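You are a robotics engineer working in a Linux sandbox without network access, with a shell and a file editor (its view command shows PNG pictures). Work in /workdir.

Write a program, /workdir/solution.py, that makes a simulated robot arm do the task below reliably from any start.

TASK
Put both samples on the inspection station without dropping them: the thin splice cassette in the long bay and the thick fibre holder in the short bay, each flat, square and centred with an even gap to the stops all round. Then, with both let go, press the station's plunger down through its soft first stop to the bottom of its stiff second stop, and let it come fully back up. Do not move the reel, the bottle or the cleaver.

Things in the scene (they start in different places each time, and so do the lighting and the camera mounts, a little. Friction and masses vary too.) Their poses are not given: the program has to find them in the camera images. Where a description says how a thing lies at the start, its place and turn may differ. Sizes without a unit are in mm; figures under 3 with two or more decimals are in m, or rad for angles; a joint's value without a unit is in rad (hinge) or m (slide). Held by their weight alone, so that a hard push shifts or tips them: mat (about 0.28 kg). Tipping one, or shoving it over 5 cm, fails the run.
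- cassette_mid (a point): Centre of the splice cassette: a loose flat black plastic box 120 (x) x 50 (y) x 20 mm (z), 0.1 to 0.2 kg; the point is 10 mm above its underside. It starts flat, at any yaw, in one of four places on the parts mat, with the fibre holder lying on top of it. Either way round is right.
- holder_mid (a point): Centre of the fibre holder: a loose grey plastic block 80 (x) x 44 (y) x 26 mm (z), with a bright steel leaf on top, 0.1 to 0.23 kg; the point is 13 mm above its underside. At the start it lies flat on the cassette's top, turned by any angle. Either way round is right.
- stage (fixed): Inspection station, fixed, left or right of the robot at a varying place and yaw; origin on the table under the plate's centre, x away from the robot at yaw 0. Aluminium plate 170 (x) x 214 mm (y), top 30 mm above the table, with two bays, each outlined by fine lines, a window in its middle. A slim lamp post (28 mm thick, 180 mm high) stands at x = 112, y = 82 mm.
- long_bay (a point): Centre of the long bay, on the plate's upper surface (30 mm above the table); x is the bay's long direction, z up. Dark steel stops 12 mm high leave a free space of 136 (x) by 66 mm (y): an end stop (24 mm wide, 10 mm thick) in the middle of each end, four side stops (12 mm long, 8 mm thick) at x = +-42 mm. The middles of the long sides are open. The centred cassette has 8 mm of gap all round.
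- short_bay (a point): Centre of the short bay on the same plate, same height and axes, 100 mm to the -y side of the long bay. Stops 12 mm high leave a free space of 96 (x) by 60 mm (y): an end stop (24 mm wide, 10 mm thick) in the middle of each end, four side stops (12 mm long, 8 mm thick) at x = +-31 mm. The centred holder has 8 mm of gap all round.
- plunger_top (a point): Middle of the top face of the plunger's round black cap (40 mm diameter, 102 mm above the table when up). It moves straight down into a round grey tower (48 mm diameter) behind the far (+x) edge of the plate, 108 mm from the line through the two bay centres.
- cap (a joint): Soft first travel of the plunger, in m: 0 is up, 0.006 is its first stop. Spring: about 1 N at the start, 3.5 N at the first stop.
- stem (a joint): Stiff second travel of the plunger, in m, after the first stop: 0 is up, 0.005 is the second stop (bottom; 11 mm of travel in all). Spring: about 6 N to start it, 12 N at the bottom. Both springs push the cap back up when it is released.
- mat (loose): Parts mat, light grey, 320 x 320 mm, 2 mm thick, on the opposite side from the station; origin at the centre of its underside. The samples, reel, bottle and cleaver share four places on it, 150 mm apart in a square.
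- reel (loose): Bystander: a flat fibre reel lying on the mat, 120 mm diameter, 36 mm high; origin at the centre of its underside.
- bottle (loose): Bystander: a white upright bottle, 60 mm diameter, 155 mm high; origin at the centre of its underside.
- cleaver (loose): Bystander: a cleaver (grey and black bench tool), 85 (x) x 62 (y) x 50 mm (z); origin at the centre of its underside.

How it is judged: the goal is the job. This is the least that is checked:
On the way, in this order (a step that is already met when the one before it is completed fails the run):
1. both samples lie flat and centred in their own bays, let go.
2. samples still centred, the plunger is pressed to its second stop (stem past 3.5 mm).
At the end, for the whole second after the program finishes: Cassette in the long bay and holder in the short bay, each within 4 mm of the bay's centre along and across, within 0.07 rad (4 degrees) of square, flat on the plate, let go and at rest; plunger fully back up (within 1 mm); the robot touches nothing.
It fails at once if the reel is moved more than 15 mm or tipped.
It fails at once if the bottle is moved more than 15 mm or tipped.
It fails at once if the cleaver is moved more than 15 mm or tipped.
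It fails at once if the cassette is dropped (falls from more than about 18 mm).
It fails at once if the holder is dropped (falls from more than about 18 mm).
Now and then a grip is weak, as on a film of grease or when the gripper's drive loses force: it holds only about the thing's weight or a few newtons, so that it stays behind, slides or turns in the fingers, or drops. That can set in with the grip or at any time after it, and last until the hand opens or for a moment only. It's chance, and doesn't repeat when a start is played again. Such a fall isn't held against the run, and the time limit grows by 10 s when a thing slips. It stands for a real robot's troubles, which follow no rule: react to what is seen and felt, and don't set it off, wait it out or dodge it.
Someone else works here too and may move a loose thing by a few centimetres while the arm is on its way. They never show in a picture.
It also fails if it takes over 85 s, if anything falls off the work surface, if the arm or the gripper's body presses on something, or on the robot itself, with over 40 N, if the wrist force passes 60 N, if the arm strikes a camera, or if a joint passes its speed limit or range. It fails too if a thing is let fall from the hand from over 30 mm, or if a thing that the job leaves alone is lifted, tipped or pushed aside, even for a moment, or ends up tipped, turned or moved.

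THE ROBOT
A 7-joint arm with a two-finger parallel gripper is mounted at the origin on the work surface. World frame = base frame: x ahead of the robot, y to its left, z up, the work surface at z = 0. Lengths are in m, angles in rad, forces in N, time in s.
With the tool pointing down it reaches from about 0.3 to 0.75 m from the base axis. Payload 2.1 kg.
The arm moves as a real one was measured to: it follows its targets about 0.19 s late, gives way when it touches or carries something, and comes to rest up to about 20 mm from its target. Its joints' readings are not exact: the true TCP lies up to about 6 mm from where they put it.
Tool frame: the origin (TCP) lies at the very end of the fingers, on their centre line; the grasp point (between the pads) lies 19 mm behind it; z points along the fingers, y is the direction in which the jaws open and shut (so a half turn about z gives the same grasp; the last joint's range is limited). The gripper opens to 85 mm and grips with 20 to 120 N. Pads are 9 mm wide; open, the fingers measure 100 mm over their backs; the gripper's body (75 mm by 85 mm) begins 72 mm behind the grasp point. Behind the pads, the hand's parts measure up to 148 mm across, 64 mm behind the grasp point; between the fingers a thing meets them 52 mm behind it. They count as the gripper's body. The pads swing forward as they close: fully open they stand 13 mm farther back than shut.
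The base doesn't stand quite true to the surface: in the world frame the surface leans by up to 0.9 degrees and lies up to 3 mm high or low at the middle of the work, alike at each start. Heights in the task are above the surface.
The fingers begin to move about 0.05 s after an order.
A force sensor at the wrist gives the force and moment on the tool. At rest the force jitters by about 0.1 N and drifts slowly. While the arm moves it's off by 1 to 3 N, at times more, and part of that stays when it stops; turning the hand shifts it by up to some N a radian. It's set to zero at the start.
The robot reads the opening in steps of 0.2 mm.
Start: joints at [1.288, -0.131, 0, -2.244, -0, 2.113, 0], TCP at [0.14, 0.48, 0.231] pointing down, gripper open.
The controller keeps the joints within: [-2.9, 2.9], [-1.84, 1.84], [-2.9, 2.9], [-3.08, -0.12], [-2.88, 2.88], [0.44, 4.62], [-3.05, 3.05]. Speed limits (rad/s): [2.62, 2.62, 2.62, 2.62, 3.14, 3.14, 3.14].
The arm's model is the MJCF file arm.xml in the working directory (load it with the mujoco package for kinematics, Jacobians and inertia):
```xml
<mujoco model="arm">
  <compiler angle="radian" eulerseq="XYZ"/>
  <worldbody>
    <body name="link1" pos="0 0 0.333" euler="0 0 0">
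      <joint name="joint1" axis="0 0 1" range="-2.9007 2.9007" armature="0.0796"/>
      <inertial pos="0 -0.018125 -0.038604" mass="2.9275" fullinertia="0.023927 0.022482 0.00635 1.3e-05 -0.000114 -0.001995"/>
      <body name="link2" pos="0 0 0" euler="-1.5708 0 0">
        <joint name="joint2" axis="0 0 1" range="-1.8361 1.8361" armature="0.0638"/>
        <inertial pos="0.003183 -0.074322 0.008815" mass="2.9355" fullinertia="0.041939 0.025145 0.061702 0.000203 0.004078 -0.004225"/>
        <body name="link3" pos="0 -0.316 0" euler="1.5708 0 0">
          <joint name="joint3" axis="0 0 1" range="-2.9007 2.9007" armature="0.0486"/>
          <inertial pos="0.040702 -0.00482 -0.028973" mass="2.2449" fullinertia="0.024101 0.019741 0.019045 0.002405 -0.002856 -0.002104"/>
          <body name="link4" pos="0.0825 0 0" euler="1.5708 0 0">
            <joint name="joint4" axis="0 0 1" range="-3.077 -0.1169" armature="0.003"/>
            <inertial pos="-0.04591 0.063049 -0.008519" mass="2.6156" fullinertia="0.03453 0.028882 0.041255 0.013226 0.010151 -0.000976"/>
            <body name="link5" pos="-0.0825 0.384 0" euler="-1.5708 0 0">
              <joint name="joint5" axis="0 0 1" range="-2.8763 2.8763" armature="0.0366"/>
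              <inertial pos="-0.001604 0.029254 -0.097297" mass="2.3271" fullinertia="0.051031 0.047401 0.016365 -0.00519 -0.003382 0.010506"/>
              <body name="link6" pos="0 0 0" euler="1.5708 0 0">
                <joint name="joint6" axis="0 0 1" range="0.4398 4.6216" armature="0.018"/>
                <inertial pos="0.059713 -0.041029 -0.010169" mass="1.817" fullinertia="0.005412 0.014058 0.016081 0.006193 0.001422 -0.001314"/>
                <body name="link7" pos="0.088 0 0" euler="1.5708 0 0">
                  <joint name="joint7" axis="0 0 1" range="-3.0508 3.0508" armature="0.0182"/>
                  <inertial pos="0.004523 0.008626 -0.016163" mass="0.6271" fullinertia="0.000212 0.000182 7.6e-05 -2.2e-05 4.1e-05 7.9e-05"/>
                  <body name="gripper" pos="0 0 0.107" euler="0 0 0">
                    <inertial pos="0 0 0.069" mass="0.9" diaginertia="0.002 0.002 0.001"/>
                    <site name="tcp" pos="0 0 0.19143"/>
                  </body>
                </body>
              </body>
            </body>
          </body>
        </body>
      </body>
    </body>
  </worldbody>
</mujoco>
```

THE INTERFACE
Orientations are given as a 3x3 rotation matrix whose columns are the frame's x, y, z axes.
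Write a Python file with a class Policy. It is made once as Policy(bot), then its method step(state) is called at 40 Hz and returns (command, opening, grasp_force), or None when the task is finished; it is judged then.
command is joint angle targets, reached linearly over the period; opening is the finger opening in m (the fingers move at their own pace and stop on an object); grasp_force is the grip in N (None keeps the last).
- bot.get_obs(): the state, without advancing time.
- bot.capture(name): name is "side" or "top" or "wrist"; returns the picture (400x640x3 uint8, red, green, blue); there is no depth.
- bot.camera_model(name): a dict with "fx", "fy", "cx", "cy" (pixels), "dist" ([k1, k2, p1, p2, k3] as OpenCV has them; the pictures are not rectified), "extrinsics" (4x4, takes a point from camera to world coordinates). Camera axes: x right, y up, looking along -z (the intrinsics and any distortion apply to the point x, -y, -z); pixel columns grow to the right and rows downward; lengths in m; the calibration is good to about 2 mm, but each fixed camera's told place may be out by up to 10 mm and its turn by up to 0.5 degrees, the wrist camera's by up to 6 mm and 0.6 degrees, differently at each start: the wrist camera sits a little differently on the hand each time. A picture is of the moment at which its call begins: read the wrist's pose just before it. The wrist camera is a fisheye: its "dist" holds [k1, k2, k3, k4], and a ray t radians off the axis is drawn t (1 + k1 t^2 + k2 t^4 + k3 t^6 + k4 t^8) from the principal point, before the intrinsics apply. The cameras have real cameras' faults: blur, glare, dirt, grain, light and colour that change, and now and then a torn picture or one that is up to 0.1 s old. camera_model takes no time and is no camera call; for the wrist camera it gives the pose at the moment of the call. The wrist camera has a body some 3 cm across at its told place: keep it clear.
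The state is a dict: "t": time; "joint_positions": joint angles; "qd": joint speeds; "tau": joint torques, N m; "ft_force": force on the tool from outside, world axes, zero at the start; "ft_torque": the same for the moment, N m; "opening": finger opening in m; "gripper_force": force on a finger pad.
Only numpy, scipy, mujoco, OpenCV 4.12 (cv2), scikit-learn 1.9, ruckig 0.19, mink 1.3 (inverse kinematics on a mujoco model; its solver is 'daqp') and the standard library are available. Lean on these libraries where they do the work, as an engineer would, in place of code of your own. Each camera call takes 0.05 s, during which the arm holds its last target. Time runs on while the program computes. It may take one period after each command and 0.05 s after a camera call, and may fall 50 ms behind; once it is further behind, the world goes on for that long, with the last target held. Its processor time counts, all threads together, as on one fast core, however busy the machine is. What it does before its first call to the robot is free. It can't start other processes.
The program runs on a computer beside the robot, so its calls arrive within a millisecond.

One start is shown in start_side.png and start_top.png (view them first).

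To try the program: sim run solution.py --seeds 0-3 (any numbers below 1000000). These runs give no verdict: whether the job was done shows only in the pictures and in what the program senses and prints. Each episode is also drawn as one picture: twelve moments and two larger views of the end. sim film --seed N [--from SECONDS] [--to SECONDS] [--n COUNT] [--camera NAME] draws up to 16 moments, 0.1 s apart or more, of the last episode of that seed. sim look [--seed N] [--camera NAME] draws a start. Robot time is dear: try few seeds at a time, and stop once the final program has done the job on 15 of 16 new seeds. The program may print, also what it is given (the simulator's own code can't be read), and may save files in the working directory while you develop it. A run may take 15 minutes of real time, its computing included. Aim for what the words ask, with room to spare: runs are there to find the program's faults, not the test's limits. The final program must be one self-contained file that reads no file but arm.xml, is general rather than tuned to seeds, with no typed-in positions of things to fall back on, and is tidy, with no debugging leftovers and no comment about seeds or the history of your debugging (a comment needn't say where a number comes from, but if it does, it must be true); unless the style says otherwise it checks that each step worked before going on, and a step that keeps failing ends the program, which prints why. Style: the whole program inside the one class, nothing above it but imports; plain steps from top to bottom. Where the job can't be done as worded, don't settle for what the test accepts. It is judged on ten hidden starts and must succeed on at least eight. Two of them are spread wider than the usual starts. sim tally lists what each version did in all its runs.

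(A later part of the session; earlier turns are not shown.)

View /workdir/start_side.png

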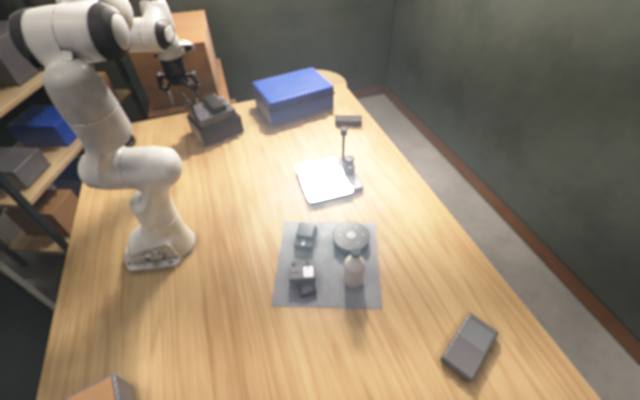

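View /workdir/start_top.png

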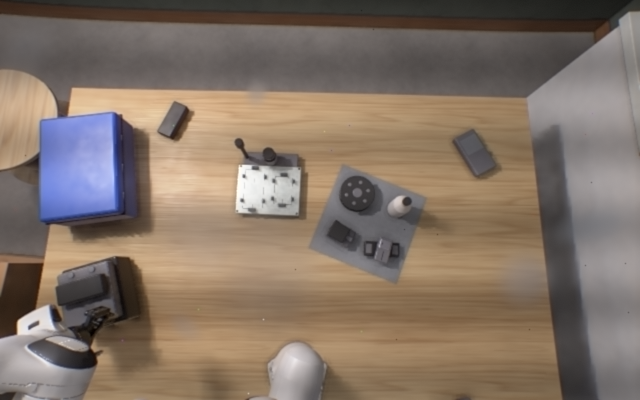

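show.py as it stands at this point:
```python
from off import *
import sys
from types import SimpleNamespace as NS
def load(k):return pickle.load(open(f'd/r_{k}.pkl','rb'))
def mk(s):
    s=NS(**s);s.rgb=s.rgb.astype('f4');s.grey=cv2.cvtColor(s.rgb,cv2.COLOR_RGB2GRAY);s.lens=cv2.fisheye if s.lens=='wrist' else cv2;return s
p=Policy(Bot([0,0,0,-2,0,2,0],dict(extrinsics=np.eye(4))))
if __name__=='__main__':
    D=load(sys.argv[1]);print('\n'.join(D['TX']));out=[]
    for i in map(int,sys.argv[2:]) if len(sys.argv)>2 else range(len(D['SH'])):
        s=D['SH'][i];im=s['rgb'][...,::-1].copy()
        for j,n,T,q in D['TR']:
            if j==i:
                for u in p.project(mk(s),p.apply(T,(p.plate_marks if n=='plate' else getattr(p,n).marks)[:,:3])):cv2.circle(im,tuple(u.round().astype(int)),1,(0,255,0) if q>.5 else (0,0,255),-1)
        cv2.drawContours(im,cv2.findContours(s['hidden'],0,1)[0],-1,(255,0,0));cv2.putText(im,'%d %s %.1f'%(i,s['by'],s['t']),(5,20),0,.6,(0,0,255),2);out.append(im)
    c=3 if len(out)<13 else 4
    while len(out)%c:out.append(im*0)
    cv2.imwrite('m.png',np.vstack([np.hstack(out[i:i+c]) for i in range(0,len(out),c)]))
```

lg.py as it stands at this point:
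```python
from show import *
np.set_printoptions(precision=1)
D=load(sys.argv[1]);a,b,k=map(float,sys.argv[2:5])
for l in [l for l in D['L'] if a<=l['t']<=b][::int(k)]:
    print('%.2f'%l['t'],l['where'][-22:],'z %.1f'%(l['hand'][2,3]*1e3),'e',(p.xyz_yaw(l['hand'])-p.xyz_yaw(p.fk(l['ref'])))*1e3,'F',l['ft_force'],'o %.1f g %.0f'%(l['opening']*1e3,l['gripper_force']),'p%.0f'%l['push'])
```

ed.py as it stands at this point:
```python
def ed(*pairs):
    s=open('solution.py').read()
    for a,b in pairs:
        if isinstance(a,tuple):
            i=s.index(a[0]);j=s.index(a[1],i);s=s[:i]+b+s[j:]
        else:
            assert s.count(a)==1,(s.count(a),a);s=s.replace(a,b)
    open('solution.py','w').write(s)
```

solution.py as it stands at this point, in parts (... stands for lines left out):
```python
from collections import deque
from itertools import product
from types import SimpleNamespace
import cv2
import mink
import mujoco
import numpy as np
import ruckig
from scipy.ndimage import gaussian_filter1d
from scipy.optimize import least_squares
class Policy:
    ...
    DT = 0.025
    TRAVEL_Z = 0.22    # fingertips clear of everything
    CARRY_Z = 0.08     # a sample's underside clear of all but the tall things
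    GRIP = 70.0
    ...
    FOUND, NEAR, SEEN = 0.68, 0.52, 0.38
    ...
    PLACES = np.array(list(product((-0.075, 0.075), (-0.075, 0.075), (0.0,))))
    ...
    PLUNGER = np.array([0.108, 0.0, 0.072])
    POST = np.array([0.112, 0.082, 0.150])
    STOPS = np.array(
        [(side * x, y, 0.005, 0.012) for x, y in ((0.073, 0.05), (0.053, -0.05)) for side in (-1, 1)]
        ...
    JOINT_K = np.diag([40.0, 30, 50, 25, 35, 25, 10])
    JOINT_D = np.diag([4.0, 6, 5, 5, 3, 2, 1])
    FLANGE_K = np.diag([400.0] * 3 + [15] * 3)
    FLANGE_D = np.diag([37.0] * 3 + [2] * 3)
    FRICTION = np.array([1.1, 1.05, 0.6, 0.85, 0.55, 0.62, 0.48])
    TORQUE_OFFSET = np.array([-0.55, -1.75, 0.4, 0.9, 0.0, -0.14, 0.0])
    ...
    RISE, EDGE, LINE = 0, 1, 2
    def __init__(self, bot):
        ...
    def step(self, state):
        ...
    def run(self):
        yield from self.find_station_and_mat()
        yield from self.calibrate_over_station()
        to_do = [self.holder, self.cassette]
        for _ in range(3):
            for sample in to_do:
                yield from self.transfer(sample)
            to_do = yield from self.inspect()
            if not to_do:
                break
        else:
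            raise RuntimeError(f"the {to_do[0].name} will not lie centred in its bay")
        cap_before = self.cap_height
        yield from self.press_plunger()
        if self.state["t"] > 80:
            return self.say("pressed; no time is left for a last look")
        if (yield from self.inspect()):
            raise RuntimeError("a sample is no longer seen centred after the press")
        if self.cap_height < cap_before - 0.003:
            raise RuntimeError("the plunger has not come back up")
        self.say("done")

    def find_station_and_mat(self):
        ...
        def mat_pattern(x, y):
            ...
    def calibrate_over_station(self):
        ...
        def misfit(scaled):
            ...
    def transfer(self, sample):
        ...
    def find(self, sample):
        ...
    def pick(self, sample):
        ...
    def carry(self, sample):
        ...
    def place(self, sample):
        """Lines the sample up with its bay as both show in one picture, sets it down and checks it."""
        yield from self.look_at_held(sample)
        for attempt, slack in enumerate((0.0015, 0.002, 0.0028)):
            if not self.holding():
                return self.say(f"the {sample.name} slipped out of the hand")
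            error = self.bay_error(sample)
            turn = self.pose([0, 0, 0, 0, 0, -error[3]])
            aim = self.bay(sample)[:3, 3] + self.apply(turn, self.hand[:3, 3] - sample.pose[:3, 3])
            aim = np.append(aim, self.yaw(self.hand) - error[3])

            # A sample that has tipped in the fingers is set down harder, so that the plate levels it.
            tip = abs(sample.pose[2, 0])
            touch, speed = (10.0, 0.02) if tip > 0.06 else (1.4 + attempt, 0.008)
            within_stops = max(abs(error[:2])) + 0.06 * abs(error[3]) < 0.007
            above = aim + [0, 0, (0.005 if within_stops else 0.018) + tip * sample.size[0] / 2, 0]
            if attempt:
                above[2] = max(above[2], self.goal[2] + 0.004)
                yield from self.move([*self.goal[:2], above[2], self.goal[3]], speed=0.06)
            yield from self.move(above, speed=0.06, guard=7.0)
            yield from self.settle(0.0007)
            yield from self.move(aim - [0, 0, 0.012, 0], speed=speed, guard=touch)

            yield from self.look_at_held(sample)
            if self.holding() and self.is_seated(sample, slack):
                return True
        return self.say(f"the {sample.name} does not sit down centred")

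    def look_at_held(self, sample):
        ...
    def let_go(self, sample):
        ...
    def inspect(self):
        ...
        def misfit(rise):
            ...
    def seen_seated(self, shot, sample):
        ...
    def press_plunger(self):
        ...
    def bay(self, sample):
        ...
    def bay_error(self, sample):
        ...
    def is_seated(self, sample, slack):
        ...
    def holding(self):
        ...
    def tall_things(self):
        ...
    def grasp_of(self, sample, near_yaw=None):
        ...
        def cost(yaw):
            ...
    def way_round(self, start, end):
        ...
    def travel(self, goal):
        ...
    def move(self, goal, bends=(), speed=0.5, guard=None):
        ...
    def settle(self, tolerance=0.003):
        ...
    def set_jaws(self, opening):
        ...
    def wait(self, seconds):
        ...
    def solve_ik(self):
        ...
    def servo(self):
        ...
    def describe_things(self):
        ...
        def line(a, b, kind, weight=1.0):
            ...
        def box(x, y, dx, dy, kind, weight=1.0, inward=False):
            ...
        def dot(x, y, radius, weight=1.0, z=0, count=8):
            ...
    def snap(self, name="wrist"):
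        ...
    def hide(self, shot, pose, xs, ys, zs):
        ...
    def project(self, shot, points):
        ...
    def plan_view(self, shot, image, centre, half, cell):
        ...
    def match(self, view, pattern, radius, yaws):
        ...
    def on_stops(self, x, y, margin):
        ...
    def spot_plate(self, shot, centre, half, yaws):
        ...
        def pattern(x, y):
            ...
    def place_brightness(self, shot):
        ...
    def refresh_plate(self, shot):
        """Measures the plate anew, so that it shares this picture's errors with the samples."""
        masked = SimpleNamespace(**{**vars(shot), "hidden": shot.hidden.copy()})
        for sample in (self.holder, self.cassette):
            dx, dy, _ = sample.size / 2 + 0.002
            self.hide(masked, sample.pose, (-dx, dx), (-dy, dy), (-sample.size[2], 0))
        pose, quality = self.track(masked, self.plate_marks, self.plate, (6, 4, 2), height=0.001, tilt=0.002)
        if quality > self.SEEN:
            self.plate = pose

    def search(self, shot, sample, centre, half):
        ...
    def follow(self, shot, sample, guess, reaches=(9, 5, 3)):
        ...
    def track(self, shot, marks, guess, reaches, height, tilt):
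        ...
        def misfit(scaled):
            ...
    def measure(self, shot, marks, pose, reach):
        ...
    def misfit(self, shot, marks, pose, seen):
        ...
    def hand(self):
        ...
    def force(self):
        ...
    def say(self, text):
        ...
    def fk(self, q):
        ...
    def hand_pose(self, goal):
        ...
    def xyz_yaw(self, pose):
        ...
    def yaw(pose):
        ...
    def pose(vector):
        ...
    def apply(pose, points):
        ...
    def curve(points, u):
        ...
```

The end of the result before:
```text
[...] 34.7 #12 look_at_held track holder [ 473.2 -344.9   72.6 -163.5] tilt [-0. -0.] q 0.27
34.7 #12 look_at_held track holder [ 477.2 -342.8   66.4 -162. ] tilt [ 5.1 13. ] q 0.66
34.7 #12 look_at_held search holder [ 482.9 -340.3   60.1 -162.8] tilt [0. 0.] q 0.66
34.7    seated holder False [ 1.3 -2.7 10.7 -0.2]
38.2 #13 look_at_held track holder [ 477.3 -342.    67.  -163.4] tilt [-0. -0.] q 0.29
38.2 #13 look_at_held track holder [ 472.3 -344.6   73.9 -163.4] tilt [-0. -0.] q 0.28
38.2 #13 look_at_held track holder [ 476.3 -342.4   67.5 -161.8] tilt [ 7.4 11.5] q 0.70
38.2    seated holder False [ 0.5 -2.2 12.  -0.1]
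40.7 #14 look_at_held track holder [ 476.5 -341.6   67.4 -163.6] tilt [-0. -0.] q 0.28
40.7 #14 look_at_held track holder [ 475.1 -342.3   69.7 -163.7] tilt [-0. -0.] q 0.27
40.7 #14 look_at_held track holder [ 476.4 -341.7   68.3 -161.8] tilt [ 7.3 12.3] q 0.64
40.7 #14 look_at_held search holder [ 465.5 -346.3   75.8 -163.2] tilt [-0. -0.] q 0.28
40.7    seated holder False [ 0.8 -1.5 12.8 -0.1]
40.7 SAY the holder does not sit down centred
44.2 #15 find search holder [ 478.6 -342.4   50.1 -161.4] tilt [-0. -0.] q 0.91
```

```bash
cd /workdir; python show.py 18 11 12 15 >/dev/null; cp m.png m2.png; python show.py 17 7 8 9 >/dev/null; python -c "
import cv2,numpy as np;cv2.imwrite('m.png',np.vstack([cv2.imread('m.png'),cv2.imread('m2.png')]))"; python lg.py 18 32.2 35 5; sim film --seed 1 --from 14.3 --to 16 --n 12
```

View /workdir/m.png

```text
32.23 nsfer/place/place/move z 58.8 e [-0.   0.5 -0.6 -0.1] F [-0.3  0.6 -2.4] o 41.2 g 72 p-2
32.44 nsfer/place/place/move z 58.8 e [-0.   0.5 -0.6 -0.1] F [-0.2  0.8 -2.3] o 41.2 g 72 p-2
32.57 nsfer/place/place/move z 58.6 e [-0.2  0.5 -0.3 -0.1] F [-0.   0.7 -2.1] o 41.2 g 72 p-2
32.69 nsfer/place/place/move z 56.6 e [-0.7  0.3  0.4  0. ] F [-0.5  0.9 -1.9] o 41.2 g 72 p-2
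32.82 nsfer/place/place/move z 51.8 e [-0.2 -0.9  0.6  0.2] F [-0.6  0.  -2.9] o 41.2 g 72 p-2
32.94 nsfer/place/place/move z 45.4 e [ 0.4 -0.9  0.  -1.3] F [ 0.5  0.5 -2.9] o 41.2 g 72 p-2
33.07 nsfer/place/place/move z 40.3 e [ 0.4  0.2 -0.3  0.3] F [ 0.6  1.  -2.9] o 41.2 g 72 p-2
33.19 nsfer/place/place/move z 38.7 e [0.1 0.2 0.4 0.8] F [-0.   0.3 -2.8] o 41.2 g 72 p-2
33.32 nsfer/place/place/move z 38.7 e [0.2 0.  0.8 0.8] F [-0.3  0.7 -2.7] o 41.2 g 72 p-2
33.44 nsfer/place/place/move z 38.7 e [0.2 0.  0.8 0.8] F [-0.2  0.5 -2.7] o 41.2 g 72 p-2
33.57 nsfer/place/place/move z 38.0 e [ 0.3 -0.   0.4  0.8] F [-0.6  0.4 -2.4] o 41.2 g 72 p-2
33.69 nsfer/place/place/move z 35.6 e [ 0.3 -0.  -0.7  0.8] F [-1.6  0.7  1.8] o 41.2 g 73 p-2
33.82 nsfer/place/place/move z 35.5 e [ 0.4 -0.2  1.3  0.7] F [-0.6  1.   1.2] o 41.2 g 73 p-2
33.94 nsfer/place/place/move z 35.4 e [ 0.8 -0.4  3.7  0.7] F [-1.3  1.   1.9] o 41.2 g 73 p-2
34.07 nsfer/place/place/move z 35.2 e [ 1.3 -0.8  6.   0.7] F [-2.1  1.1  5. ] o 41.2 g 73 p-2
34.19 nsfer/place/place/move z 35.0 e [ 1.7 -1.1  8.3  0.7] F [-2.4  1.2  7. ] o 41.2 g 73 p-2
34.32 _held/snap/snap/settle z 34.8 e [ 2.1 -1.5 -0.1  0.6] F [-2.9  1.6  8.7] o 41.2 g 74 p-2
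34.44 _held/snap/snap/settle z 35.5 e [ 2.7 -1.9  0.7  0.6] F [ 0.4  0.1 -0.7] o 41.2 g 73 p-2
34.92 nsfer/place/place/move z 35.5 e [ 2.6 -1.9  0.7  0.6] F [ 0.4  0.5 -0.9] o 41.2 g 73 p-2
picture: /workdir/pics/part_0_1.png
```

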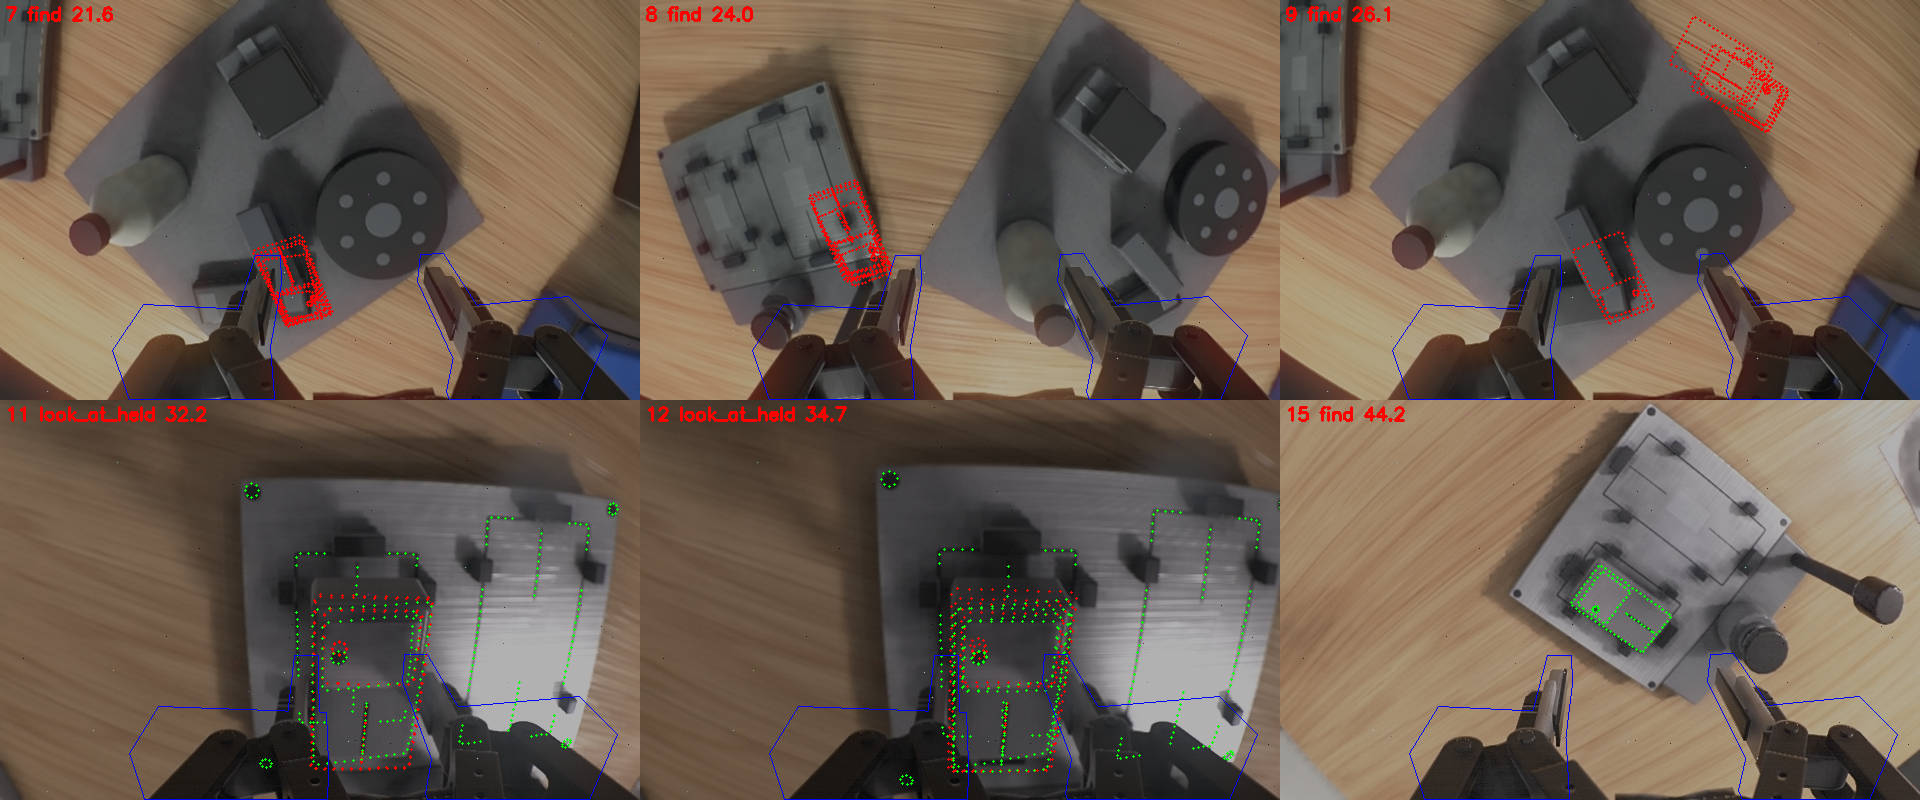

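```bash
cd /workdir; python - <<'E'
from ed import ed
ed(("            # A sample that has tipped in the fingers is set down harder, so that the plate levels it.\n","            # A sample that has tipped in the fingers is set down harder. It only lies flat once\n            # it is let go, so the inspection has to judge it.\n"),
("            if self.holding() and self.is_seated(sample, slack):","            leaning_on_plate = tip > 0.06 and self.bay_error(sample)[2] < 0.015\n            if self.holding() and (leaning_on_plate or self.is_seated(sample, slack)):"),
("(10.0, 0.02) if tip","(5.0 + 5.0 * attempt, 0.02) if tip"),
("move(aim - [0, 0, 0.012, 0], speed=speed","move(aim - [0, 0, 0.015, 0], speed=speed"),
('''        self.say("done")
''','''        for sample in (self.holder, self.cassette):
            along, across, _, turn = self.bay_error(sample)
            self.say(f"done, {sample.name} off by {1000 * along:.1f} and {1000 * across:.1f} mm, {np.degrees(turn):.1f} deg")
'''))
E
python - <<'E'
from show import *
for k in range(19):
    g=[l['gripper_force'] for l in load(k)['L'] if ('carry' in l['where'] or 'place' in l['where']) and .037<l['opening']<.049 and l['push']<0]
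    if g:print(k,int((np.array(g)<50).sum()),end='; ')
E
sed -n 1,345p solution.py
```

```bash
cd /workdir; cat solution.py devtail.py inj.py > dev14.py; echo "MODE=dict(holder='end')" >> dev14.py; sim run dev14.py --seeds 14; sim run solution.py --seeds 100-107
```

```text
0 0; 1 0; 2 0; 3 0; 4 0; 5 0; 6 0; 7 0; 8 110; 9 0; 10 308; 11 5; 12 367; 13 5; 14 9; 17 5; 18 5; from collections import deque
from itertools import product
from types import SimpleNamespace

import cv2
import mink
import mujoco
import numpy as np
import ruckig
from scipy.ndimage import gaussian_filter1d
from scipy.optimize import least_squares


class Policy:
    """Puts the holder and the cassette in their bays, then presses the plunger.

    The job is the generator `run`; each `yield` lets one control period pass.
    Hand goals are (x, y, z, yaw) with the tool pointing down. The poses of things
    are 4x4 matrices whose origin is the middle of the top face.
    """

    DT = 0.025
    TRAVEL_Z = 0.22    # fingertips clear of everything
    CARRY_Z = 0.08     # a sample's underside clear of all but the tall things
    GRIP = 70.0

    # Share of its marks that a thing must show: in a wide search, in a narrow one, and just where expected.
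    FOUND, NEAR, SEEN = 0.68, 0.52, 0.38

    # The four places, in the mat's frame.
    PLACES = np.array(list(product((-0.075, 0.075), (-0.075, 0.075), (0.0,))))

    # The station, in the frame of the plate's top. Stops: x, y and half sizes.
    PLUNGER = np.array([0.108, 0.0, 0.072])
    POST = np.array([0.112, 0.082, 0.150])
    STOPS = np.array(
        [(side * x, y, 0.005, 0.012) for x, y in ((0.073, 0.05), (0.053, -0.05)) for side in (-1, 1)]
        + [(side * x, y, 0.006, 0.004) for side in (-1, 1)
           for x, y in ((0.042, 0.087), (0.042, 0.013), (0.031, -0.016), (0.031, -0.084))])

    # The arm's own impedance, friction and torque offsets, fitted to logged motion.
    JOINT_K = np.diag([40.0, 30, 50, 25, 35, 25, 10])
    JOINT_D = np.diag([4.0, 6, 5, 5, 3, 2, 1])
    FLANGE_K = np.diag([400.0] * 3 + [15] * 3)
    FLANGE_D = np.diag([37.0] * 3 + [2] * 3)
    FRICTION = np.array([1.1, 1.05, 0.6, 0.85, 0.55, 0.62, 0.48])
    TORQUE_OFFSET = np.array([-0.55, -1.75, 0.4, 0.9, 0.0, -0.14, 0.0])

    # Kinds of mark: brighter along the normal, an edge of either sign, a thin dark line.
    RISE, EDGE, LINE = 0, 1, 2

    def __init__(self, bot):
        cv2.setNumThreads(1)
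        self.bot = bot
        self.model = mujoco.MjModel.from_xml_path("arm.xml")
        self.model.opt.gravity[:] = 0
        self.data = mujoco.MjData(self.model)
        self.describe_things()

        self.state = bot.get_obs()
        q = np.array(self.state["joint_positions"])
        self.ik = mink.Configuration(self.model, q)
        self.reach_task = mink.FrameTask("tcp", "site", 1.0, 0.5)
        self.elbow_task = mink.PostureTask(self.model, [0, 0, 0.1, 0, 0, 0, 0])
        self.elbow_task.set_target(q)
        self.joint_offset = np.zeros(7)
        self.plan = deque([q] * 6, maxlen=6)
        self.trim = self.TORQUE_OFFSET.copy()
        self.resting = False
        self.push = 0.0
        self.opening = 0.085
        self.held = None

        hand = self.fk(q)
        self.goal = self.xyz_yaw(hand)
        self.trail = deque([hand] * 5, maxlen=5)
        self.forces = deque([0.0] * 3, maxlen=3)
        self.mount = np.linalg.inv(hand) @ bot.camera_model("wrist")["extrinsics"]
        self.script = self.run()

    def step(self, state):
        self.state = state
        self.trail.append(self.fk(state["joint_positions"] + self.joint_offset))
        self.forces.append(state["ft_force"][2])
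        try:
            next(self.script)
        except StopIteration:
            return None
        except RuntimeError as reason:
            print(f"Stopped at {state['t']:.1f} s: {reason}")
            return None
        return self.servo(), self.opening, self.GRIP

    # ------------------------------------------------------------------ the job

    def run(self):
        yield from self.find_station_and_mat()
        yield from self.calibrate_over_station()
        to_do = [self.holder, self.cassette]
        for _ in range(3):
            for sample in to_do:
                yield from self.transfer(sample)
            to_do = yield from self.inspect()
            if not to_do:
                break
        else:
            raise RuntimeError(f"the {to_do[0].name} will not lie centred in its bay")
        cap_before = self.cap_height
        yield from self.press_plunger()
        if self.state["t"] > 80:
            return self.say("pressed; no time is left for a last look")
        if (yield from self.inspect()):
            raise RuntimeError("a sample is no longer seen centred after the press")
        if self.cap_height < cap_before - 0.003:
            raise RuntimeError("the plunger has not come back up")
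        for sample in (self.holder, self.cassette):
            along, across, _, turn = self.bay_error(sample)
            self.say(f"done, {sample.name} off by {1000 * along:.1f} and {1000 * across:.1f} mm, {np.degrees(turn):.1f} deg")

    def find_station_and_mat(self):
        """Rough places, from the top camera."""
        def mat_pattern(x, y):
            size = np.maximum(abs(x), abs(y))
            return (size > 0.135) & (size < 0.16), (size > 0.16) & (size < 0.18)

        for _ in range(5):
            shot = yield from self.snap("top")
            plate_score, self.plate = self.spot_plate(shot, (0.53, 0), (0.42, 0.7), np.radians(range(-75, 76, 3)))
            blueness = np.log((shot.rgb[..., 2] + 8) / (shot.rgb[..., 0] + 8))
            view = self.plan_view(shot, blueness, (0.53, 0, 0), (0.52, 0.78), 0.005)
            mat_score, self.mat = self.match(view, mat_pattern, 0.26, np.radians(range(-45, 45, 3)))
            if plate_score > 0.1 and mat_score > 0.1:
                break
        else:
            raise RuntimeError("the top camera does not show the station and the mat")
        self.whiteness = self.place_brightness(shot)

    def calibrate_over_station(self):
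        """Fits the plate, the camera mount and the joint offsets to three views of the plate."""
        rough, views = self.plate, []
        for z, turn in ((0.24, 0.0), (0.16, 1.0), (0.16, -1.0)):
            x, y, _ = self.apply(self.plate, [-0.01, 0, 0])
            goal = np.array([x, y, z, self.yaw(self.plate) + turn])
            yield from (self.move(goal) if views else self.travel(goal))
            for _ in range(4):
                shot = yield from self.snap()
                yaws = self.yaw(self.plate) + np.radians(range(-1, 2) if views else range(-5, 6))
                _, guess = self.spot_plate(shot, self.plate[:2, 3], (0.18, 0.18), yaws)
                pose, quality = self.track(shot, self.plate_marks, guess, (8, 5, 3, 2), height=0.008, tilt=0.025)
                if quality > self.NEAR:
                    break
            else:
                raise RuntimeError("the wrist camera does not show the station's plate")
            self.plate = pose
            views.append((shot, self.measure(shot, self.plate_marks, pose, 2)))

        spread = np.array([0.003] * 3 + [0.005] * 3 + [0.05] * 6 + [0.003] * 7)

        def misfit(scaled):
            change, rows = scaled * spread, [scaled]
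            for shot, seen in views:
                shot.camera = self.fk(shot.q + change[12:]) @ self.mount @ self.pose(change[:6])
                rows.append(seen.weight * self.misfit(shot, self.plate_marks, self.plate @ self.pose(change[6:12]), seen))
            return np.concatenate(rows)

        change = least_squares(misfit, np.zeros(19), max_nfev=10).x * spread
        if np.linalg.norm(change[:3]) > 0.015:
            raise RuntimeError("the views of the plate do not agree")
        self.mount = self.mount @ self.pose(change[:6])
        self.plate = self.plate @ self.pose(change[6:12])
        self.joint_offset = change[12:]
        self.mat[:3, 3] += self.plate[:3, 3] - rough[:3, 3]

    def transfer(self, sample):
        for _ in range(5):
            yield from self.find(sample)
            if ((yield from self.pick(sample)) and (yield from self.carry(sample))
                    and (yield from self.place(sample))):
                yield from self.let_go(sample)
                return
            yield from self.let_go(sample)
        raise RuntimeError(f"the {sample.name} could not be brought to its bay")

    def find(self, sample):
        """Looks down where the sample was last known, then over the mat and the station."""
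        mat, plate = self.mat[:3, 3], self.plate[:3, 3]
        if sample.pose is None:
            spots = [mat, *self.apply(self.mat, self.PLACES)]
        else:
            last = sample.pose[:3, 3]
            spots = [last, (last + plate) / 2, (last + mat) / 2, plate, mat]
        for look, (x, y, _) in enumerate(spots):
            yaw, reach = np.arctan2(y, x), np.clip(np.hypot(x, y) - 0.025, 0.33, 0.68)
            z = 0.27 if sample.pose is None else self.TRAVEL_Z
            yield from self.travel([reach * np.cos(yaw), reach * np.sin(yaw), z, yaw])
            shot = yield from self.snap()
            if sample.pose is None and look == 0:
                self.whiteness *= self.place_brightness(shot)
            fits = []
            for level in sample.levels:
                fits.append(self.search(shot, sample, (x, y, plate[2] - 0.03 + level + sample.size[2]), 0.16))
                if fits[-1][1] > 0.8:
                    break
            pose, quality = max(fits, key=lambda fit: fit[1])
            if quality > self.FOUND:
                sample.pose = pose
                if self.cassette.pose is None:
                    self.cassette.pose = pose @ self.pose([0, 0, -sample.size[2], 0, 0, 0])
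                    own_place = np.linalg.norm(self.apply(self.mat, self.PLACES) - pose[:3, 3], axis=1).argmin()
                    self.whiteness[own_place] = -1
                return
        raise RuntimeError(f"the {sample.name} is not to be seen lying face up")

    def pick(self, sample):
        self.opening = sample.size[1] + 0.03
        grasp = self.grasp_of(sample)
        yield from self.travel(grasp + [0, 0, 0.05, 0])

        # Look again from close by, until the sample is where the hand is.
        for _ in range(4):
            shot = yield from self.snap()
            pose, quality = self.search(shot, sample, sample.pose[:3, 3], 0.06)
            if quality < self.NEAR:
                return self.say(f"the {sample.name} is not under the hand")
            sample.pose = pose
            grasp = self.grasp_of(sample, self.goal[3])
            if np.all(abs(grasp - self.goal) < [0.008, 0.008, 1, 0.1]):
                break
            yield from self.move(grasp + [0, 0, 0.05, 0])
        else:
            return self.say(f"the {sample.name} does not stay put")

        if not (yield from self.move(grasp, speed=0.06, guard=7.0)):
            if self.goal[2] > sample.pose[2, 3] - 0.009:
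                return self.say(f"the fingers met something beside the {sample.name}")
            yield from self.move(self.goal + [0, 0, 0.005, 0])
        shot = yield from self.snap()
        pose, quality = self.follow(shot, sample, sample.pose)
        if quality < self.SEEN:
            return self.say(f"the {sample.name} is not between the fingers")
        sample.pose = pose

        sample.levels = (0.001, 0.022, 0.036, 0.054)
        yield from self.set_jaws(0.0)
        if not -0.008 < self.state["opening"] - sample.size[1] < 0.004:
            return self.say(f"the jaws did not close on the {sample.name}'s width")
        if self.state["gripper_force"] < 0.3 * self.GRIP:
            return self.say(f"the grip on the {sample.name} is weak")
        self.in_hand = np.linalg.inv(self.hand) @ sample.pose
        self.held, self.push = sample, -1.5
        return True

    def carry(self, sample):
        """Lifts the sample and takes it over its bay, low if there is a way round the tall things."""
        start, end = self.goal.copy(), self.xyz_yaw(self.bay(sample))
        below_tips = self.in_hand[2, 3] + sample.size[2]
        end[2] = max(self.CARRY_Z + below_tips, start[2] + 0.03)
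        bends = self.way_round(start, end)
        height = end[2] if bends else self.TRAVEL_Z
        yield from self.move([*start[:2], height, start[3]], speed=0.2)
        if self.holding():
            yield from self.move([*end[:2], height, end[3]], bends, speed=0.35)
        if self.holding():
            yield from self.move([*end[:2], self.plate[2, 3] + below_tips + 0.032, end[3]], speed=0.2, guard=12.0)
        return self.holding() or self.say(f"the {sample.name} slipped out of the hand")

    def place(self, sample):
        """Lines the sample up with its bay as both show in one picture, sets it down and checks it."""
        yield from self.look_at_held(sample)
        for attempt, slack in enumerate((0.0015, 0.002, 0.0028)):
            if not self.holding():
                return self.say(f"the {sample.name} slipped out of the hand")
            error = self.bay_error(sample)
            turn = self.pose([0, 0, 0, 0, 0, -error[3]])
            aim = self.bay(sample)[:3, 3] + self.apply(turn, self.hand[:3, 3] - sample.pose[:3, 3])
            aim = np.append(aim, self.yaw(self.hand) - error[3])

            # A sample that has tipped in the fingers is set down harder. It only lies flat once
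            # it is let go, so the inspection has to judge it.
            tip = abs(sample.pose[2, 0])
            touch, speed = (5.0 + 5.0 * attempt, 0.02) if tip > 0.06 else (1.4 + attempt, 0.008)
            within_stops = max(abs(error[:2])) + 0.06 * abs(error[3]) < 0.007
            above = aim + [0, 0, (0.005 if within_stops else 0.018) + tip * sample.size[0] / 2, 0]
            if attempt:
                above[2] = max(above[2], self.goal[2] + 0.004)
                yield from self.move([*self.goal[:2], above[2], self.goal[3]], speed=0.06)
            yield from self.move(above, speed=0.06, guard=7.0)
            yield from self.settle(0.0007)
            yield from self.move(aim - [0, 0, 0.015, 0], speed=speed, guard=touch)

            yield from self.look_at_held(sample)
            leaning_on_plate = tip > 0.06 and self.bay_error(sample)[2] < 0.015
            if self.holding() and (leaning_on_plate or self.is_seated(sample, slack)):
                return True
        return self.say(f"the {sample.name} does not sit down centred")

    def look_at_held(self, sample):
        """Measures how the sample lies in the hand, which may have let it slide or tip, and the plate below."""
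        shot = yield from self.snap()
        if not self.holding():
            return
        pose, quality = self.follow(shot, sample, sample.pose)
        if quality < self.FOUND:
            pose, quality = max((pose, quality), self.search(shot, sample, sample.pose[:3, 3], 0.02), key=lambda fit: fit[1])
        for tip, slide in product((0, -0.2, 0.2, -0.4, 0.4, -0.65, 0.65), (0.004, 0.012)):
            if quality > self.NEAR:
                break
            fit = self.follow(shot, sample, self.hand @ self.pose([0, 0, slide, 0, tip, 0]) @ self.in_hand, (14, 8, 4))
            if fit[1] > max(quality + 0.15, self.NEAR):
                pose, quality = fit
        if quality > self.SEEN:
            sample.pose, self.in_hand = pose, np.linalg.inv(self.hand) @ pose
        self.refresh_plate(shot)

    def let_go(self, sample):
        self.held, self.push = None, 0.0
        yield from self.set_jaws(max(self.opening, sample.size[1] + 0.022))
        yield from self.move(self.goal + [0, 0, 0.04, 0], speed=0.2)

    def inspect(self):
        """Looks at the whole station; notes the cap's height and returns the samples that are not seated."""
        self.opening = 0.085
        yield from self.move([*self.apply(self.plate, [0.01, 0, 0.15]), self.yaw(self.plate)])
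        wrong = [self.holder, self.cassette]
        for _ in range(3):
            shot = yield from self.snap()
            self.refresh_plate(shot)
            wrong = [sample for sample in wrong if not self.seen_seated(shot, sample)]
            if not wrong:
                break
        seen = self.measure(shot, self.cap_marks, self.plate, 8)

        def misfit(rise):
            return seen.weight * self.misfit(shot, self.cap_marks, self.plate @ self.pose([0, 0, *rise, 0, 0, 0]), seen)

        self.cap_height = least_squares(misfit, [0.0], loss="soft_l1", x_scale=0.001).x[0]
        return wrong

    def seen_seated(self, shot, sample):
        x, y, _, yaw = self.xyz_yaw(np.linalg.inv(self.bay(sample)) @ sample.pose)
        guess = self.bay(sample) @ self.pose([x, y, 0, 0, 0, yaw])
        pose, quality = self.track(shot, sample.marks, guess, (6, 4, 2), height=0.0002, tilt=0.001)
        if quality > self.SEEN:
            sample.pose = pose
        return quality > self.SEEN and self.is_seated(sample, 0.003)
```

```text
seed 14: ran (78.18 s, 1.58 s of it while the program computed)
  peaks (forces smoothed over 0.04 s; joint_speed as a share of its limit): {'wrist_N': 22.91, 'joint_speed': 0.56}
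  printed:
    21.7 s: the holder slipped out of the hand
    76.7 s: done, holder off by -0.2 and -0.5 mm, 0.2 deg
    76.7 s: done, cassette off by 1.1 and -0.2 mm, -0.1 deg
    log 19 err [array([-0.2, -0.5, -0. ,  0.2]), array([ 1.1, -0.2, -0. , -0.1])]
seed 14 drawn, picture: /workdir/pics/film_35_14.png
1 run
seed 100: ran (46.67 s, 0.72 s of it while the program computed)
  peaks (forces smoothed over 0.04 s; joint_speed as a share of its limit): {'wrist_N': 22.48, 'joint_speed': 0.58}
  printed:
    45.4 s: done, holder off by 1.4 and 0.1 mm, 0.1 deg
    45.4 s: done, cassette off by 1.1 and 0.2 mm, -0.1 deg
seed 101: ran (47.73 s, 0.78 s of it while the program computed)
  peaks (forces smoothed over 0.04 s; joint_speed as a share of its limit): {'wrist_N': 22.01, 'joint_speed': 0.56}
  printed:
    46.4 s: done, holder off by 1.0 and -0.7 mm, 0.0 deg
    46.4 s: done, cassette off by 0.5 and 0.2 mm, -0.0 deg
seed 102: ran (47.27 s, 0.82 s of it while the program computed)
  peaks (forces smoothed over 0.04 s; joint_speed as a share of its limit): {'wrist_N': 22.17, 'joint_speed': 0.56}
  printed:
    46.0 s: done, holder off by 1.4 and 0.3 mm, -0.5 deg
    46.0 s: done, cassette off by 0.9 and 0.2 mm, -0.1 deg
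seed 103: ran (50.69 s, 0.69 s of it while the program computed)
  peaks (forces smoothed over 0.04 s; joint_speed as a share of its limit): {'wrist_N': 22.16, 'joint_speed': 0.55}
  printed:
    49.4 s: done, holder off by -0.2 and -1.2 mm, 0.2 deg
    49.4 s: done, cassette off by 0.9 and -0.8 mm, -0.0 deg
seed 104: ran (46.48 s, 0.66 s of it while the program computed)
  peaks (forces smoothed over 0.04 s; joint_speed as a share of its limit): {'wrist_N': 21.96, 'joint_speed': 0.56}
  printed:
    45.2 s: done, holder off by -0.4 and -0.2 mm, -0.2 deg
    45.2 s: done, cassette off by 1.0 and -0.1 mm, -0.2 deg
seed 105: ran (45.61 s, 1.08 s of it while the program computed)
  peaks (forces smoothed over 0.04 s; joint_speed as a share of its limit): {'wrist_N': 22.16, 'joint_speed': 0.56}
  printed:
    44.3 s: done, holder off by 1.5 and -0.1 mm, 0.0 deg
    44.3 s: done, cassette off by 0.8 and -0.2 mm, -0.1 deg
seed 106: ran (58.28 s, 1.81 s of it while the program computed)
  peaks (forces smoothed over 0.04 s; joint_speed as a share of its limit): {'wrist_N': 22.54, 'joint_speed': 0.56}
  printed:
    57.0 s: done, holder off by 1.1 and -0.3 mm, 0.3 deg
    57.0 s: done, cassette off by 0.4 and -0.3 mm, 0.1 deg
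seed 107: ran (45.94 s, 0.77 s of it while the program computed)
  peaks (forces smoothed over 0.04 s; joint_speed as a share of its limit): {'wrist_N': 21.59, 'joint_speed': 0.54}
  printed:
    44.6 s: done, holder off by 0.9 and -0.3 mm, 0.0 deg
    44.6 s: done, cassette off by 0.9 and -0.3 mm, -0.1 deg
seed 100 drawn, picture: /workdir/pics/film_43_100.png
seed 101 drawn, picture: /workdir/pics/film_43_101.png
seed 102 drawn, picture: /workdir/pics/film_43_102.png
seed 103 drawn, picture: /workdir/pics/film_43_103.png
seed 104 drawn, picture: /workdir/pics/film_43_104.png
seed 105 drawn, picture: /workdir/pics/film_43_105.png
seed 106 drawn, picture: /workdir/pics/film_43_106.png
seed 107 drawn, picture: /workdir/pics/film_43_107.png
8 run
```

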